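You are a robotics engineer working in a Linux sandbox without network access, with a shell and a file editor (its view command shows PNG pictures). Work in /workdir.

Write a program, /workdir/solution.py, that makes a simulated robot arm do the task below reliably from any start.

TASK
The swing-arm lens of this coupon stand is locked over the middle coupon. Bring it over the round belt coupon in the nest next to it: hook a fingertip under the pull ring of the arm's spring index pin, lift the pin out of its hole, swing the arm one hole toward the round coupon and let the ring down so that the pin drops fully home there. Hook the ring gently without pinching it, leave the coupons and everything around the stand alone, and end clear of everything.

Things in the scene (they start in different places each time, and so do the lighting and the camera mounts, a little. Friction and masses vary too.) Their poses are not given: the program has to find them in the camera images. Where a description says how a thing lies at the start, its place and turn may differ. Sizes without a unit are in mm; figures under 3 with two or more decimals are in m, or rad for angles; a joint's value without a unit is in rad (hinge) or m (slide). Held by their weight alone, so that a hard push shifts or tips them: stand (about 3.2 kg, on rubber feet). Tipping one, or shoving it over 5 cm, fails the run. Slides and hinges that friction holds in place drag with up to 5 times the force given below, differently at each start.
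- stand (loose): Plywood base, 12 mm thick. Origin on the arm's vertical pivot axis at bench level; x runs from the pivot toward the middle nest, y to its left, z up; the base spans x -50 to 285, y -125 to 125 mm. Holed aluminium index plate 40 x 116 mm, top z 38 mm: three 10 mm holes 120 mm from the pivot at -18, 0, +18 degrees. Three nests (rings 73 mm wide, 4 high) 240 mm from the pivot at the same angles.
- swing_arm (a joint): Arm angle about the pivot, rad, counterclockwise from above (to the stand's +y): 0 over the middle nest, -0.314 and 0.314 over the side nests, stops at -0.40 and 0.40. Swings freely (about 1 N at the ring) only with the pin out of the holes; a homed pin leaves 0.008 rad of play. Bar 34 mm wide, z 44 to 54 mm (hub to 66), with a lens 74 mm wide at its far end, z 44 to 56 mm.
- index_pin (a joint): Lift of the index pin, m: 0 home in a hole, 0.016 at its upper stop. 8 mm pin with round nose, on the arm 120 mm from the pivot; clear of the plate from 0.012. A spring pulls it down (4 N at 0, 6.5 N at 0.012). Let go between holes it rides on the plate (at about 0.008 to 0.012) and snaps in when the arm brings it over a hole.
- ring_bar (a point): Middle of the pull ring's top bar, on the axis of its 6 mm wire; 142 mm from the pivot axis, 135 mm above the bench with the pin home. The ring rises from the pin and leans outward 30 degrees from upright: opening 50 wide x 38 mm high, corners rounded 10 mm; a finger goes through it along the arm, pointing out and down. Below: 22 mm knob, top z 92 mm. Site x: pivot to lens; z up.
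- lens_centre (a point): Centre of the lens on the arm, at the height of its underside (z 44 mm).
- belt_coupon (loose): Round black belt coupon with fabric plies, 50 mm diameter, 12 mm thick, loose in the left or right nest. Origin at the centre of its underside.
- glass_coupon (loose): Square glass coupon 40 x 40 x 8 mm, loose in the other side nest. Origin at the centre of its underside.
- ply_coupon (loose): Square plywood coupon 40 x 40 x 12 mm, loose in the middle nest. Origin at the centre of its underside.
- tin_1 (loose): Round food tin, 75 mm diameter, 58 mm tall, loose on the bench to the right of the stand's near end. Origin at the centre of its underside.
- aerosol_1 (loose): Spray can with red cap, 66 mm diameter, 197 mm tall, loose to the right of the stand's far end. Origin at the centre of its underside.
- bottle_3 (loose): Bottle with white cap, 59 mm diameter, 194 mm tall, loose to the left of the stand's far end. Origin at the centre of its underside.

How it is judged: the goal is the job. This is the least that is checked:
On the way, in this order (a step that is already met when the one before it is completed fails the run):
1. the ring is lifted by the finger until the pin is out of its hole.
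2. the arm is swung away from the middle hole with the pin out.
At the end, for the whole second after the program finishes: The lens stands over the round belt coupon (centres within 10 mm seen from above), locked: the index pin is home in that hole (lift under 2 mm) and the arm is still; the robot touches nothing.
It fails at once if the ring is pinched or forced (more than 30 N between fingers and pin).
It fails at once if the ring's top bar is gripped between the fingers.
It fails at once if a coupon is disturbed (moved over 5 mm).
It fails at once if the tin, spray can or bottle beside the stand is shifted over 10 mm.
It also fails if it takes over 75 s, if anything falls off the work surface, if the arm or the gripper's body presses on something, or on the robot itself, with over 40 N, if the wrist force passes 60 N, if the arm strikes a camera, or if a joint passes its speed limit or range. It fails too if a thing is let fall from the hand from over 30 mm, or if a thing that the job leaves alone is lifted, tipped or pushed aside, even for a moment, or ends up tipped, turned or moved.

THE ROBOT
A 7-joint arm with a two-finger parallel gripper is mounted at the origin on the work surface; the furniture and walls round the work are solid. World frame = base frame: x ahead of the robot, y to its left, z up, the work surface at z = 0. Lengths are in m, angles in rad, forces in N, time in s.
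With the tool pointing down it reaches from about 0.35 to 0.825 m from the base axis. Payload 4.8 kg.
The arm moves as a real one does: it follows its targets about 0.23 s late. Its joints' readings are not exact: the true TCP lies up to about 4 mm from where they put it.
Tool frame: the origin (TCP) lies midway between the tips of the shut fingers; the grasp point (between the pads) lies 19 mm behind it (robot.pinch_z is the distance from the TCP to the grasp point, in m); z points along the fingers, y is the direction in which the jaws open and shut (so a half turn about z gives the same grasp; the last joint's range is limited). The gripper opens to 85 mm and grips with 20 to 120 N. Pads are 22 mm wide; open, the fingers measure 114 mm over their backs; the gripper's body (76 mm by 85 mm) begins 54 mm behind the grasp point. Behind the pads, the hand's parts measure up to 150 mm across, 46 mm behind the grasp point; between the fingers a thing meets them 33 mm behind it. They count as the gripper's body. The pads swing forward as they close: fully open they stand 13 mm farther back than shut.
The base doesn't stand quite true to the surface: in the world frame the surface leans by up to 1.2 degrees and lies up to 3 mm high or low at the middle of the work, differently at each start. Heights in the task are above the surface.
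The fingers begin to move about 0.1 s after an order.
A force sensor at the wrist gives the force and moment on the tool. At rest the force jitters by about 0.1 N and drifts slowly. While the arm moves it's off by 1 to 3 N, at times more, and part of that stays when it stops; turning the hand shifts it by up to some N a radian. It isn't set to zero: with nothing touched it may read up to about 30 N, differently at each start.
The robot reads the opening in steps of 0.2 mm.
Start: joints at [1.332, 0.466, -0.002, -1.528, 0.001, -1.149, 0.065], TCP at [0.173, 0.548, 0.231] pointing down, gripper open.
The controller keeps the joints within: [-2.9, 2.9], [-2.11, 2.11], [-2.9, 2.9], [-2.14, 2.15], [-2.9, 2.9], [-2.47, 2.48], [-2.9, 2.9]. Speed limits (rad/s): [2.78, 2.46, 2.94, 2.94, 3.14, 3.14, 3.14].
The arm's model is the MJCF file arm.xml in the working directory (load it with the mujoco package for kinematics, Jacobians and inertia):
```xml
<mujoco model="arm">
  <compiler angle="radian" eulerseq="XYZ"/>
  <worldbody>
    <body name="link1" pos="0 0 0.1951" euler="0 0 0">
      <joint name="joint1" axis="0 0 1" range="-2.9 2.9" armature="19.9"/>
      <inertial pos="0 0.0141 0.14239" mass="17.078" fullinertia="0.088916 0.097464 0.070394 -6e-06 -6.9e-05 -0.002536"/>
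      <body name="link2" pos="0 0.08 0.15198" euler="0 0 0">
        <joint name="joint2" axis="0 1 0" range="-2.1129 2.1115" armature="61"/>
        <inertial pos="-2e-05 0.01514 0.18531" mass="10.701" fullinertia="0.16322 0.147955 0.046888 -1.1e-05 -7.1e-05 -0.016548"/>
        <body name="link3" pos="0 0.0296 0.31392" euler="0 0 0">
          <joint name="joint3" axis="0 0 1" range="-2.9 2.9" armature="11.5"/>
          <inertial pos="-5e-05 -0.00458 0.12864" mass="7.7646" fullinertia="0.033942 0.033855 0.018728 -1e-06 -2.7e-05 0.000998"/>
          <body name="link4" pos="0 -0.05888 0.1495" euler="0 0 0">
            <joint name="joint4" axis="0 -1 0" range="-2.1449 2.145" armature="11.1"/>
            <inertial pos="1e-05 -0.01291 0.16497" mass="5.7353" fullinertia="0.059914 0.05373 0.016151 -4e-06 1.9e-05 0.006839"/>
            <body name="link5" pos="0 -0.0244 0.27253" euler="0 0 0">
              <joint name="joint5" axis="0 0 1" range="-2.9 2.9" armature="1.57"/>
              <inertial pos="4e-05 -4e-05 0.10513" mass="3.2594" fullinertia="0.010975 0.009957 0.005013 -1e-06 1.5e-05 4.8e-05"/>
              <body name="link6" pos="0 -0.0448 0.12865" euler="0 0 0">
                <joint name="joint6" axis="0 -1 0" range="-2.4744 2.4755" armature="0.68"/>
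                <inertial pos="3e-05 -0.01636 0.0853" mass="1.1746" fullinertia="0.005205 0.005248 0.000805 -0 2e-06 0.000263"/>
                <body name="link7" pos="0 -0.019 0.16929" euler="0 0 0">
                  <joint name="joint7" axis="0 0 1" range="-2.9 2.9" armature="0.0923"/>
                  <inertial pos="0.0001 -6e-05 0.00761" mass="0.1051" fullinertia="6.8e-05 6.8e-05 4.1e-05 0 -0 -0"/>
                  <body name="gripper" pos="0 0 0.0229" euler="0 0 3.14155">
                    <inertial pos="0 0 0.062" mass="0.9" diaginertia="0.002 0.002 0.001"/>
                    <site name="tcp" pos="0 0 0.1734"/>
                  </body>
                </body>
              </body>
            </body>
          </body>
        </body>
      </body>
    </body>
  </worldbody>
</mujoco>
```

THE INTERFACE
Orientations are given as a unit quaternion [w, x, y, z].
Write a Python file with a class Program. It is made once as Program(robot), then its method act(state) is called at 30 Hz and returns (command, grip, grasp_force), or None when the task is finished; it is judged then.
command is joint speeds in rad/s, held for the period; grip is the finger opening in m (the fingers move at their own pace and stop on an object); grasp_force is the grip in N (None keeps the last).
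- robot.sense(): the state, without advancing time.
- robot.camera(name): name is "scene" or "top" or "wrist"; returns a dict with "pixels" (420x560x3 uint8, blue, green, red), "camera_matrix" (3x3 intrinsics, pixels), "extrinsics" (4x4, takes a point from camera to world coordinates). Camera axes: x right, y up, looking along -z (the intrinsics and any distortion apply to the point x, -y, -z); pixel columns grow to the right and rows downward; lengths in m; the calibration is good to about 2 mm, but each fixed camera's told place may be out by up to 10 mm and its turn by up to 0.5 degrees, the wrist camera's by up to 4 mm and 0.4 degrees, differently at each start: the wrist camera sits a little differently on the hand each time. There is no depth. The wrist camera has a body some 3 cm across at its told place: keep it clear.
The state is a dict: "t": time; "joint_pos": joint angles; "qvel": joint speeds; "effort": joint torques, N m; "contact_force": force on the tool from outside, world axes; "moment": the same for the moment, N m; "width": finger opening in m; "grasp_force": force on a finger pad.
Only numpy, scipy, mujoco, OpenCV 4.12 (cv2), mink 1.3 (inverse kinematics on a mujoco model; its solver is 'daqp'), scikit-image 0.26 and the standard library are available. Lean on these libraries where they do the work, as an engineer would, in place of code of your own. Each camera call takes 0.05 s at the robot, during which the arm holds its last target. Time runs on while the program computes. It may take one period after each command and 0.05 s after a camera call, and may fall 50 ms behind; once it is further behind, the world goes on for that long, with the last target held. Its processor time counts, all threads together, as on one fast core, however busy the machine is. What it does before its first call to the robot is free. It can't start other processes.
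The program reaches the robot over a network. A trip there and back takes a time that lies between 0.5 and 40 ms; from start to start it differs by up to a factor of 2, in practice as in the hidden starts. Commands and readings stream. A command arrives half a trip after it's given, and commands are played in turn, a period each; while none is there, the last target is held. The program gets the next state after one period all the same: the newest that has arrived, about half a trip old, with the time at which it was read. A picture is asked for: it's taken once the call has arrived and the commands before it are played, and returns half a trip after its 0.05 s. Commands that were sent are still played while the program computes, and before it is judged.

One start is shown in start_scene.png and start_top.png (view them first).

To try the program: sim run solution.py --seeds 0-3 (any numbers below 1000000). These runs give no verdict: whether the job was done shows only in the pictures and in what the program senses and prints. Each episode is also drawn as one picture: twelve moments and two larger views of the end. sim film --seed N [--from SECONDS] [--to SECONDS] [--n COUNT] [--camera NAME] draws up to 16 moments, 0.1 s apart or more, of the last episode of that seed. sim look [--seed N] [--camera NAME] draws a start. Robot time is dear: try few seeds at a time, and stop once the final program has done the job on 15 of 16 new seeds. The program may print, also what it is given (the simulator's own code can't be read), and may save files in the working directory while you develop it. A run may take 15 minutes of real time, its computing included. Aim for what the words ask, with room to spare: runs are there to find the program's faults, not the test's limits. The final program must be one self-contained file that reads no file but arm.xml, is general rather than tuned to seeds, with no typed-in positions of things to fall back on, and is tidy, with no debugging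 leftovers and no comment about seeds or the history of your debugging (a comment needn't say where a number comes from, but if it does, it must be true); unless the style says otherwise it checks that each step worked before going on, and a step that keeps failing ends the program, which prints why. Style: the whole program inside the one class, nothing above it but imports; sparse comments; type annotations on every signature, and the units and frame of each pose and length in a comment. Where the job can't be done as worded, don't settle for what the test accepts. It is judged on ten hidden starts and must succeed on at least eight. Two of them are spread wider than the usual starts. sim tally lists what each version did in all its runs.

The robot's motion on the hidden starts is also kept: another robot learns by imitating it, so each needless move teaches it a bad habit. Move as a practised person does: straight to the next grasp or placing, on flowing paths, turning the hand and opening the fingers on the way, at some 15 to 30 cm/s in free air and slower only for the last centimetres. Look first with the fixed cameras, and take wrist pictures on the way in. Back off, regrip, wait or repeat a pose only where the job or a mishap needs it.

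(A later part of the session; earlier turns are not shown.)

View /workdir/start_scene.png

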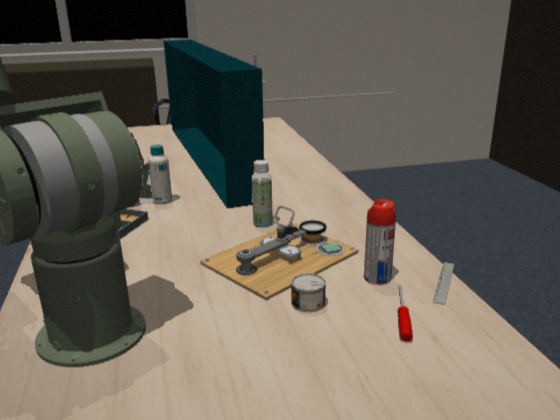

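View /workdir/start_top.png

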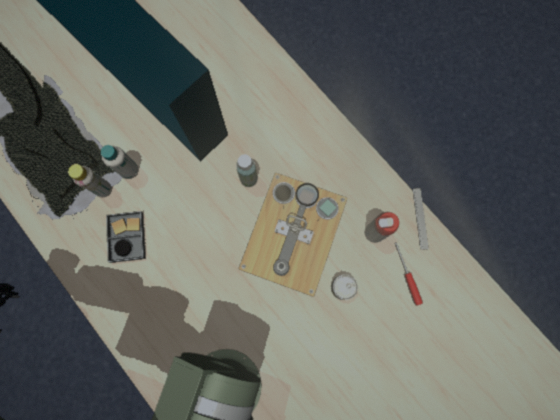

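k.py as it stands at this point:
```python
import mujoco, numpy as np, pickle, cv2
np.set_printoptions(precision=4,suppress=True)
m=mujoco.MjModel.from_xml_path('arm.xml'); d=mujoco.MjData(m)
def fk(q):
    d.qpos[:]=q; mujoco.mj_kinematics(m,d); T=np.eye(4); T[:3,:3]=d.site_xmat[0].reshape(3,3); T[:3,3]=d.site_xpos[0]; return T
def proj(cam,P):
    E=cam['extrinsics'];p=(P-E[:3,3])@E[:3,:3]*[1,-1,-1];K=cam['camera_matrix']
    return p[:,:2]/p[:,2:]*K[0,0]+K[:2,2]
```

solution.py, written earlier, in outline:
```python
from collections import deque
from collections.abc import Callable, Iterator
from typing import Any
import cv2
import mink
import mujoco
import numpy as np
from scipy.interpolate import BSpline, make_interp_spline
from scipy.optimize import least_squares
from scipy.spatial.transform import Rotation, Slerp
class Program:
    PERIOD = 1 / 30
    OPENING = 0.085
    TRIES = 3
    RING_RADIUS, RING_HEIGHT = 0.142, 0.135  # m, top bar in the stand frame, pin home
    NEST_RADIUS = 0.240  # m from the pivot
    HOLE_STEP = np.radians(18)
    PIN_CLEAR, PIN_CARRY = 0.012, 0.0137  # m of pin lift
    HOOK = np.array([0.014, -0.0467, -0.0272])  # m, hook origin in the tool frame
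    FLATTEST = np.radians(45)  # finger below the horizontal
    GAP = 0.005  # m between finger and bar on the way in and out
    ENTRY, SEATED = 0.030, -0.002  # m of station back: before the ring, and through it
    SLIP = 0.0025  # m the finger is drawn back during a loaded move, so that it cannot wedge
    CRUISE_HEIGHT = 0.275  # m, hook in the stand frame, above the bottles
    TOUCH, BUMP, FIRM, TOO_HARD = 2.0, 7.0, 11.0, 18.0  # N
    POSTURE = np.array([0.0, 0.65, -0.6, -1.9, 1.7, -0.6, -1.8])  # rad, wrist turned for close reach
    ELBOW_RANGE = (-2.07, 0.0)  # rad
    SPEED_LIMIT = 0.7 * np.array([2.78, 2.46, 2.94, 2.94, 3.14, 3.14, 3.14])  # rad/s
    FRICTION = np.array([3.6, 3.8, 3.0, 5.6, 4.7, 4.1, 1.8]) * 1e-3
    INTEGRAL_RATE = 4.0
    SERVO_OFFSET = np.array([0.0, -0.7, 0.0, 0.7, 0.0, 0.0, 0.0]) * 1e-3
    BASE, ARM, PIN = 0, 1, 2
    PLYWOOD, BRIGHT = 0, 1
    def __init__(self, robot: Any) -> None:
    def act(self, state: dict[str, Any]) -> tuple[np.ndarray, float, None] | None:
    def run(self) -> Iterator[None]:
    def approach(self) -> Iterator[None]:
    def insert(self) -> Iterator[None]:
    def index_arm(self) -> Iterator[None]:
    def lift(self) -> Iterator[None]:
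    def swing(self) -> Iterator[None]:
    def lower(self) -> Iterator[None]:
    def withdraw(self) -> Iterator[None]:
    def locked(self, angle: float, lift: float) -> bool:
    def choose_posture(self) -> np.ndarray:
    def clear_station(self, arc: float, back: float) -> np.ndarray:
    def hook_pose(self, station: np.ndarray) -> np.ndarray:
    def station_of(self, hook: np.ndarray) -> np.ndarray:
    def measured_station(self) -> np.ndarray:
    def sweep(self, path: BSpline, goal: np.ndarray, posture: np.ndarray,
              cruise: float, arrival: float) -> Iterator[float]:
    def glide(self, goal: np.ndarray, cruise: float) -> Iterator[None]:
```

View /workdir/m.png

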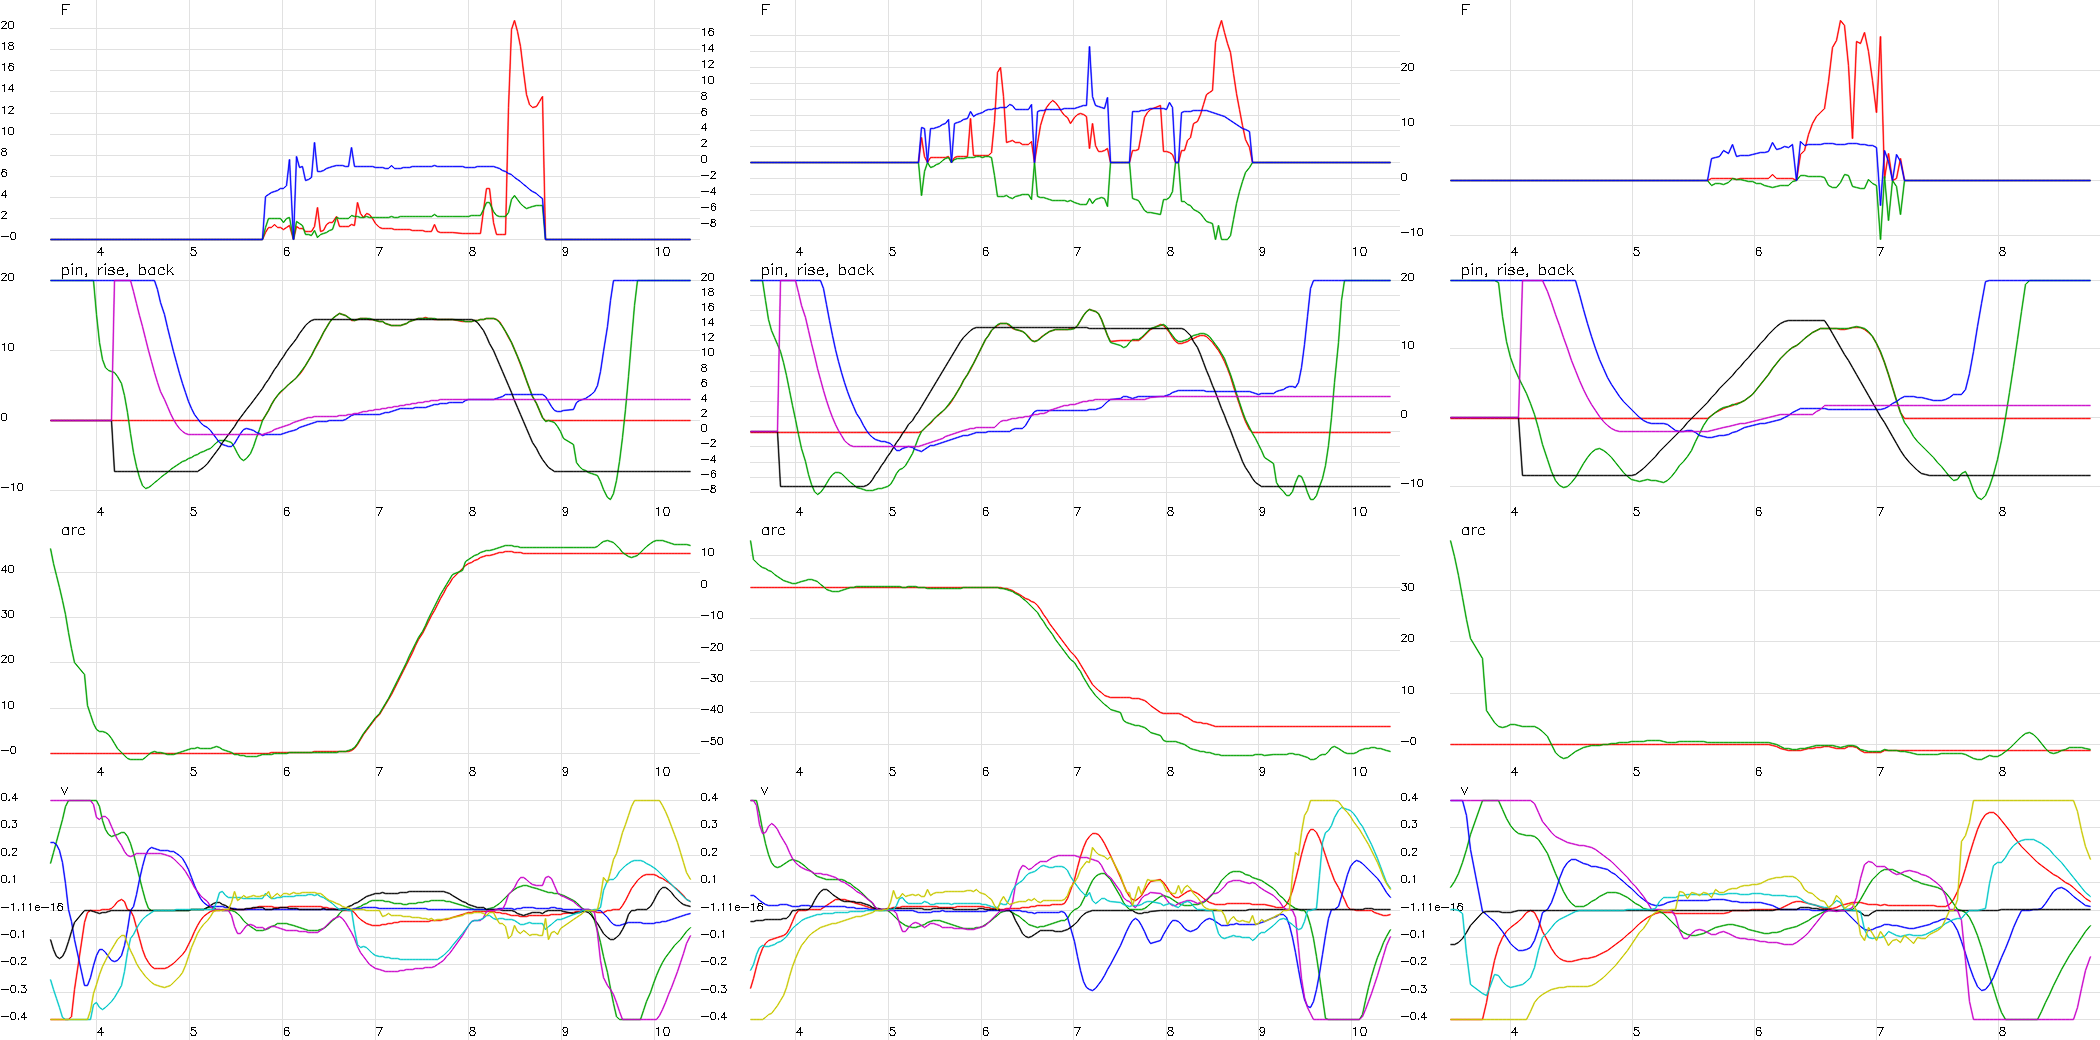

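```bash
cd /workdir; cat > t10.py <<'E'
from k import *
import mink
from solution import Program
np.set_printoptions(precision=2,linewidth=200)
p=Program(None);lim=p.limits;m=p.arm.model
def L(v): m.joint('joint4').range=(v,0);return [mink.ConfigurationLimit(m)]
plan,run=L(-2.06),L(-2.1)
for q3,flat in((-.6,45),(-.85,38),(-1.0,35)):
  print(q3,flat)
  for piv,yaw in (((.36,-.12),-.5),((.39,-.12),-.3),((.43,-.12),-.1),((.39,-.1),.3),((.40,-.18),.4),((.45,.02),-.4),((.5,-.1),0)):
   for side in(1,-1):
    p.frame=p.stand=p.pose((*piv,0),(0,0,yaw));p.pitch=np.radians(flat);post=np.array([0.2,.8,q3,-1.95,2.1,-.8,-2.0]);p.limits=plan;q=post
    for arc in(side*.0446,0):
        q=p.solve(p.frame@p.hook_pose(p.clear_station(arc,.025)),q,q,25);p.pitch=max(p.pitch,np.arcsin(-p.hook_in_world(q)[2,2]))
    p.limits=run;post=q;Q=[];pit=[]
    for s in [p.clear_station(0,.025),p.clear_station(0,-.004),(0,.014,0),(side*.0223,.014,.002),(side*.0446,.014,.004),p.clear_station(side*.0446,.008),p.clear_station(side*.0446,.03),(side*.0446,.06,.045)]:
        q=p.solve(p.frame@p.hook_pose(s),q,post,10);Q.append(q);pit.append(round(np.degrees(np.arcsin(-p.hook_in_world(q)[2,2]))))
    Q=np.array(Q);print(piv,yaw,side,pit,Q[1],'swing',Q[4]-Q[2],'lift',abs(Q[2]-Q[1]).max().round(2),'exit',abs(Q[7]-Q[5]).max().round(2),Q[:,3].min().round(2))
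E
python t10.py
```

```text
-0.6 45
(0.36, -0.12) -0.5 1 [57, 57, 57, 57, 57, 57, 57, 57] [ 0.32  1.06 -1.18 -2.03  1.91 -0.83 -1.44] swing [-0.06 -0.01  0.02  0.04 -0.02 -0.18 -0.28] lift 0.1 exit 0.35 -2.06
(0.36, -0.12) -0.5 -1 [57, 57, 57, 57, 57, 57, 57, 57] [ 0.31  1.03 -1.15 -2.03  1.89 -0.79 -1.44] swing [ 0.1   0.03 -0.03 -0.03 -0.09  0.16  0.41] lift 0.1 exit 0.42 -2.08
(0.39, -0.12) -0.3 1 [51, 51, 51, 51, 51, 51, 51, 51] [ 0.26  1.03 -1.1  -2.03  2.05 -0.89 -1.75] swing [-0.07  0.01  0.01  0.05 -0.09 -0.21 -0.21] lift 0.08 exit 0.3 -2.06
(0.39, -0.12) -0.3 -1 [54, 54, 54, 54, 54, 54, 54, 53] [ 0.26  1.   -1.08 -1.99  1.96 -0.85 -1.67] swing [ 0.09 -0.01 -0.01 -0.04 -0.02  0.22  0.31] lift 0.09 exit 0.44 -2.06
(0.43, -0.12) -0.1 1 [45, 46, 45, 45, 45, 45, 45, 45] [-0.03  0.79 -0.7  -2.02  2.08 -0.77 -2.19] swing [-0.04  0.04  0.    0.08 -0.21 -0.2  -0.05] lift 0.08 exit 0.28 -2.06
(0.43, -0.12) -0.1 -1 [48, 48, 48, 48, 48, 48, 48, 47] [ 0.13  0.93 -0.91 -1.96  2.04 -0.87 -1.98] swing [ 0.07 -0.04 -0.   -0.06  0.12  0.24  0.15] lift 0.07 exit 0.43 -2.06
(0.39, -0.1) 0.3 1 [45, 45, 45, 45, 45, 45, 45, 45] [-0.1   0.77 -0.65 -2.03  1.84 -0.97 -2.37] swing [-0.01  0.04  0.01  0.09 -0.2  -0.16 -0.06] lift 0.07 exit 0.23 -2.06
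(0.39, -0.1) 0.3 -1 [50, 50, 50, 50, 50, 50, 50, 49] [ 0.15  0.98 -0.98 -1.95  1.87 -1.16 -2.17] swing [ 0.05 -0.05 -0.01 -0.08  0.11  0.2   0.15] lift 0.07 exit 0.33 -2.06
(0.4, -0.18) 0.4 1 [45, 45, 45, 45, 45, 45, 45, 45] [-0.27  0.83 -0.63 -1.86  1.65 -1.08 -2.34] swing [ 0.    0.04  0.01  0.09 -0.17 -0.16 -0.09] lift 0.06 exit 0.19 -1.88
(0.4, -0.18) 0.4 -1 [45, 45, 45, 45, 45, 45, 45, 45] [-0.26  0.84 -0.63 -1.86  1.66 -1.09 -2.34] swing [ 0.01 -0.06 -0.01 -0.1   0.17  0.17  0.07] lift 0.06 exit 0.29 -1.99
(0.45, 0.02) -0.4 1 [48, 48, 48, 48, 48, 48, 48, 48] [ 0.62  0.92 -0.95 -2.03  2.23 -0.42 -1.58] swing [-0.08  0.01 -0.01  0.02 -0.07 -0.27 -0.22] lift 0.11 exit 0.42 -2.06
(0.45, 0.02) -0.4 -1 [47, 47, 47, 47, 47, 47, 47, 47] [ 0.67  0.99 -1.02 -2.02  2.23 -0.48 -1.51] swing [-0.01 -0.13  0.14 -0.03  0.2   0.38 -0.02] lift 0.1 exit 0.43 -2.07
(0.5, -0.1) 0 1 [45, 45, 45, 45, 45, 45, 45, 45] [ 0.01  0.82 -0.63 -1.86  2.   -0.69 -2.07] swing [-0.04  0.04  0.    0.08 -0.19 -0.21 -0.06] lift 0.08 exit 0.25 -1.91
(0.5, -0.1) 0 -1 [45, 45, 45, 45, 45, 45, 45, 44] [ 0.02  0.82 -0.63 -1.86  2.   -0.69 -2.07] swing [ 0.06 -0.04 -0.01 -0.07  0.24  0.22  0.02] lift 0.08 exit 0.44 -1.99
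-0.85 38
(0.36, -0.12) -0.5 1 [55, 55, 55, 55, 55, 55, 55, 55] [ 0.27  0.95 -1.08 -2.07  1.96 -0.72 -1.56] swing [-0.07 -0.    0.01  0.04 -0.05 -0.2  -0.25] lift 0.11 exit 0.39 -2.09
(0.36, -0.12) -0.5 -1 [57, 57, 57, 57, 57, 57, 57, 57] [ 0.35  1.35 -1.4  -2.03  2.02 -1.13 -1.35] swing [ 0.08  0.03 -0.02 -0.03 -0.08  0.15  0.36] lift 0.08 exit 0.32 -2.08
(0.39, -0.12) -0.3 1 [51, 51, 51, 51, 51, 51, 51, 51] [ 0.3   1.18 -1.23 -2.02  2.11 -1.05 -1.67] swing [-0.07  0.    0.01  0.05 -0.07 -0.21 -0.23] lift 0.07 exit 0.28 -2.06
(0.39, -0.12) -0.3 -1 [51, 51, 51, 51, 51, 51, 51, 51] [ 0.33  1.32 -1.35 -2.02  2.16 -1.2  -1.6 ] swing [ 0.1   0.   -0.01 -0.04 -0.03  0.23  0.31] lift 0.07 exit 0.31 -2.09
(0.43, -0.12) -0.1 1 [42, 42, 42, 42, 42, 42, 42, 42] [ 0.19  1.12 -1.08 -2.01  2.26 -1.15 -2.03] swing [-0.07  0.03  0.01  0.09 -0.15 -0.22 -0.14] lift 0.07 exit 0.25 -2.06
(0.43, -0.12) -0.1 -1 [46, 46, 46, 46, 46, 46, 46, 46] [ 0.25  1.18 -1.17 -1.96  2.17 -1.15 -1.86] swing [ 0.1  -0.03 -0.01 -0.06  0.06  0.25  0.22] lift 0.06 exit 0.31 -2.06
(0.39, -0.1) 0.3 1 [40, 40, 40, 40, 40, 40, 40, 40] [ 0.07  1.09 -0.99 -2.03  2.08 -1.42 -2.37] swing [-0.03  0.04  0.    0.11 -0.17 -0.15 -0.11] lift 0.07 exit 0.23 -2.06
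(0.39, -0.1) 0.3 -1 [49, 49, 49, 49, 49, 49, 49, 49] [ 0.22  1.16 -1.16 -1.95  1.99 -1.37 -2.12] swing [ 0.06 -0.04 -0.01 -0.08  0.09  0.2   0.18] lift 0.06 exit 0.28 -2.06
(0.4, -0.18) 0.4 1 [38, 38, 38, 38, 38, 38, 38, 38] [-0.22  1.02 -0.81 -1.87  1.87 -1.39 -2.46] swing [-0.01  0.04  0.01  0.12 -0.18 -0.15 -0.08] lift 0.06 exit 0.19 -1.89
(0.4, -0.18) 0.4 -1 [38, 38, 38, 38, 38, 38, 38, 38] [-0.21  1.03 -0.83 -1.87  1.87 -1.4  -2.45] swing [ 0.02 -0.06 -0.01 -0.12  0.18  0.16  0.07] lift 0.06 exit 0.26 -2.03
(0.45, 0.02) -0.4 1 [46, 46, 46, 46, 46, 46, 46, 46] [ 0.76  1.18 -1.18 -2.02  2.24 -0.65 -1.35] swing [-0.1  -0.01 -0.    0.01  0.02 -0.28 -0.32] lift 0.08 exit 0.32 -2.06
(0.45, 0.02) -0.4 -1 [46, 46, 46, 45, 45, 45, 45, 45] [ 0.8   1.34 -1.31 -2.02  2.24 -0.79 -1.21] swing [ 0.13  0.08 -0.02  0.03 -0.3   0.2   0.63] lift 0.08 exit 0.33 -2.06
(0.5, -0.1) 0 1 [38, 38, 38, 38, 38, 38, 38, 38] [ 0.1   0.99 -0.83 -1.91  2.26 -0.98 -2.18] swing [-0.06  0.04  0.    0.1  -0.21 -0.21 -0.06] lift 0.06 exit 0.22 -1.97
(0.5, -0.1) 0 -1 [38, 38, 38, 38, 38, 38, 38, 38] [ 0.12  1.01 -0.86 -1.91  2.27 -1.   -2.16] swing [ 0.09 -0.04 -0.01 -0.09  0.23  0.23  0.04] lift 0.06 exit 0.28 -2.06
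-1.0 35
(0.36, -0.12) -0.5 1 [59, 59, 59, 59, 59, 59, 59, 59] [ 0.24  0.85 -0.97 -2.02  1.72 -0.58 -1.39] swing [-0.06 -0.01  0.02  0.04 -0.01 -0.16 -0.28] lift 0.13 exit 0.41 -2.04
(0.36, -0.12) -0.5 -1 [57, 57, 57, 57, 57, 57, 57, 57] [ 0.33  1.13 -1.24 -2.03  1.93 -0.9  -1.41] swing [ 0.09  0.03 -0.03 -0.03 -0.08  0.16  0.39] lift 0.09 exit 0.38 -2.08
(0.39, -0.12) -0.3 1 [51, 51, 51, 51, 51, 51, 51, 51] [ 0.32  1.29 -1.32 -2.02  2.14 -1.17 -1.61] swing [-0.07 -0.    0.01  0.05 -0.05 -0.2  -0.24] lift 0.07 exit 0.27 -2.06
(0.39, -0.12) -0.3 -1 [51, 51, 51, 51, 51, 51, 51, 51] [ 0.33  1.4  -1.41 -2.02  2.18 -1.28 -1.55] swing [ 0.1   0.01 -0.02 -0.04 -0.04  0.22  0.32] lift 0.07 exit 0.3 -2.09
(0.43, -0.12) -0.1 1 [42, 42, 42, 42, 42, 42, 42, 42] [ 0.23  1.22 -1.16 -2.01  2.3  -1.24 -1.96] swing [-0.08  0.02  0.01  0.09 -0.13 -0.22 -0.16] lift 0.06 exit 0.25 -2.06
(0.43, -0.12) -0.1 -1 [46, 46, 46, 46, 46, 46, 46, 46] [ 0.27  1.25 -1.23 -1.96  2.2  -1.22 -1.82] swing [ 0.1  -0.02 -0.01 -0.06  0.04  0.25  0.23] lift 0.06 exit 0.29 -2.06
(0.39, -0.1) 0.3 1 [39, 39, 39, 39, 39, 39, 39, 39] [ 0.11  1.23 -1.11 -2.03  2.17 -1.58 -2.32] swing [-0.04  0.03  0.    0.12 -0.16 -0.15 -0.14] lift 0.06 exit 0.23 -2.06
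(0.39, -0.1) 0.3 -1 [41, 41, 41, 41, 43, 44, 46, 44] [ 0.2   1.52 -1.39 -2.02  2.33 -1.84 -2.08] swing [ 0.08 -0.09  0.03 -0.08  0.02  0.29  0.18] lift 0.06 exit 0.26 -2.1
(0.4, -0.18) 0.4 1 [35, 35, 35, 35, 35, 35, 35, 35] [-0.19  1.14 -0.92 -1.87  1.98 -1.56 -2.47] swing [-0.01  0.04  0.    0.13 -0.17 -0.14 -0.1 ] lift 0.05 exit 0.19 -1.89
(0.4, -0.18) 0.4 -1 [35, 35, 35, 35, 35, 35, 35, 35] [-0.18  1.15 -0.94 -1.87  1.99 -1.57 -2.46] swing [ 0.03 -0.05 -0.   -0.13  0.17  0.15  0.08] lift 0.05 exit 0.25 -2.04
(0.45, 0.02) -0.4 1 [46, 46, 46, 46, 46, 46, 46, 46] [ 0.78  1.25 -1.23 -2.02  2.24 -0.7  -1.29] swing [-0.11 -0.01 -0.    0.01  0.04 -0.28 -0.33] lift 0.08 exit 0.3 -2.06
(0.45, 0.02) -0.4 -1 [46, 46, 46, 45, 45, 45, 45, 45] [ 0.8   1.41 -1.36 -2.02  2.24 -0.85 -1.15] swing [ 0.12  0.08 -0.02  0.03 -0.29  0.19  0.6 ] lift 0.07 exit 0.31 -2.06
(0.5, -0.1) 0 1 [35, 35, 35, 35, 35, 35, 35, 35] [ 0.16  1.1  -0.93 -1.93  2.37 -1.13 -2.16] swing [-0.08  0.03  0.    0.11 -0.2  -0.21 -0.08] lift 0.06 exit 0.22 -1.99
(0.5, -0.1) 0 -1 [36, 36, 36, 36, 36, 36, 36, 35] [ 0.2   1.16 -1.01 -1.92  2.39 -1.18 -2.09] swing [ 0.11 -0.04 -0.   -0.09  0.18  0.26  0.09] lift 0.06 exit 0.28 -2.07
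```

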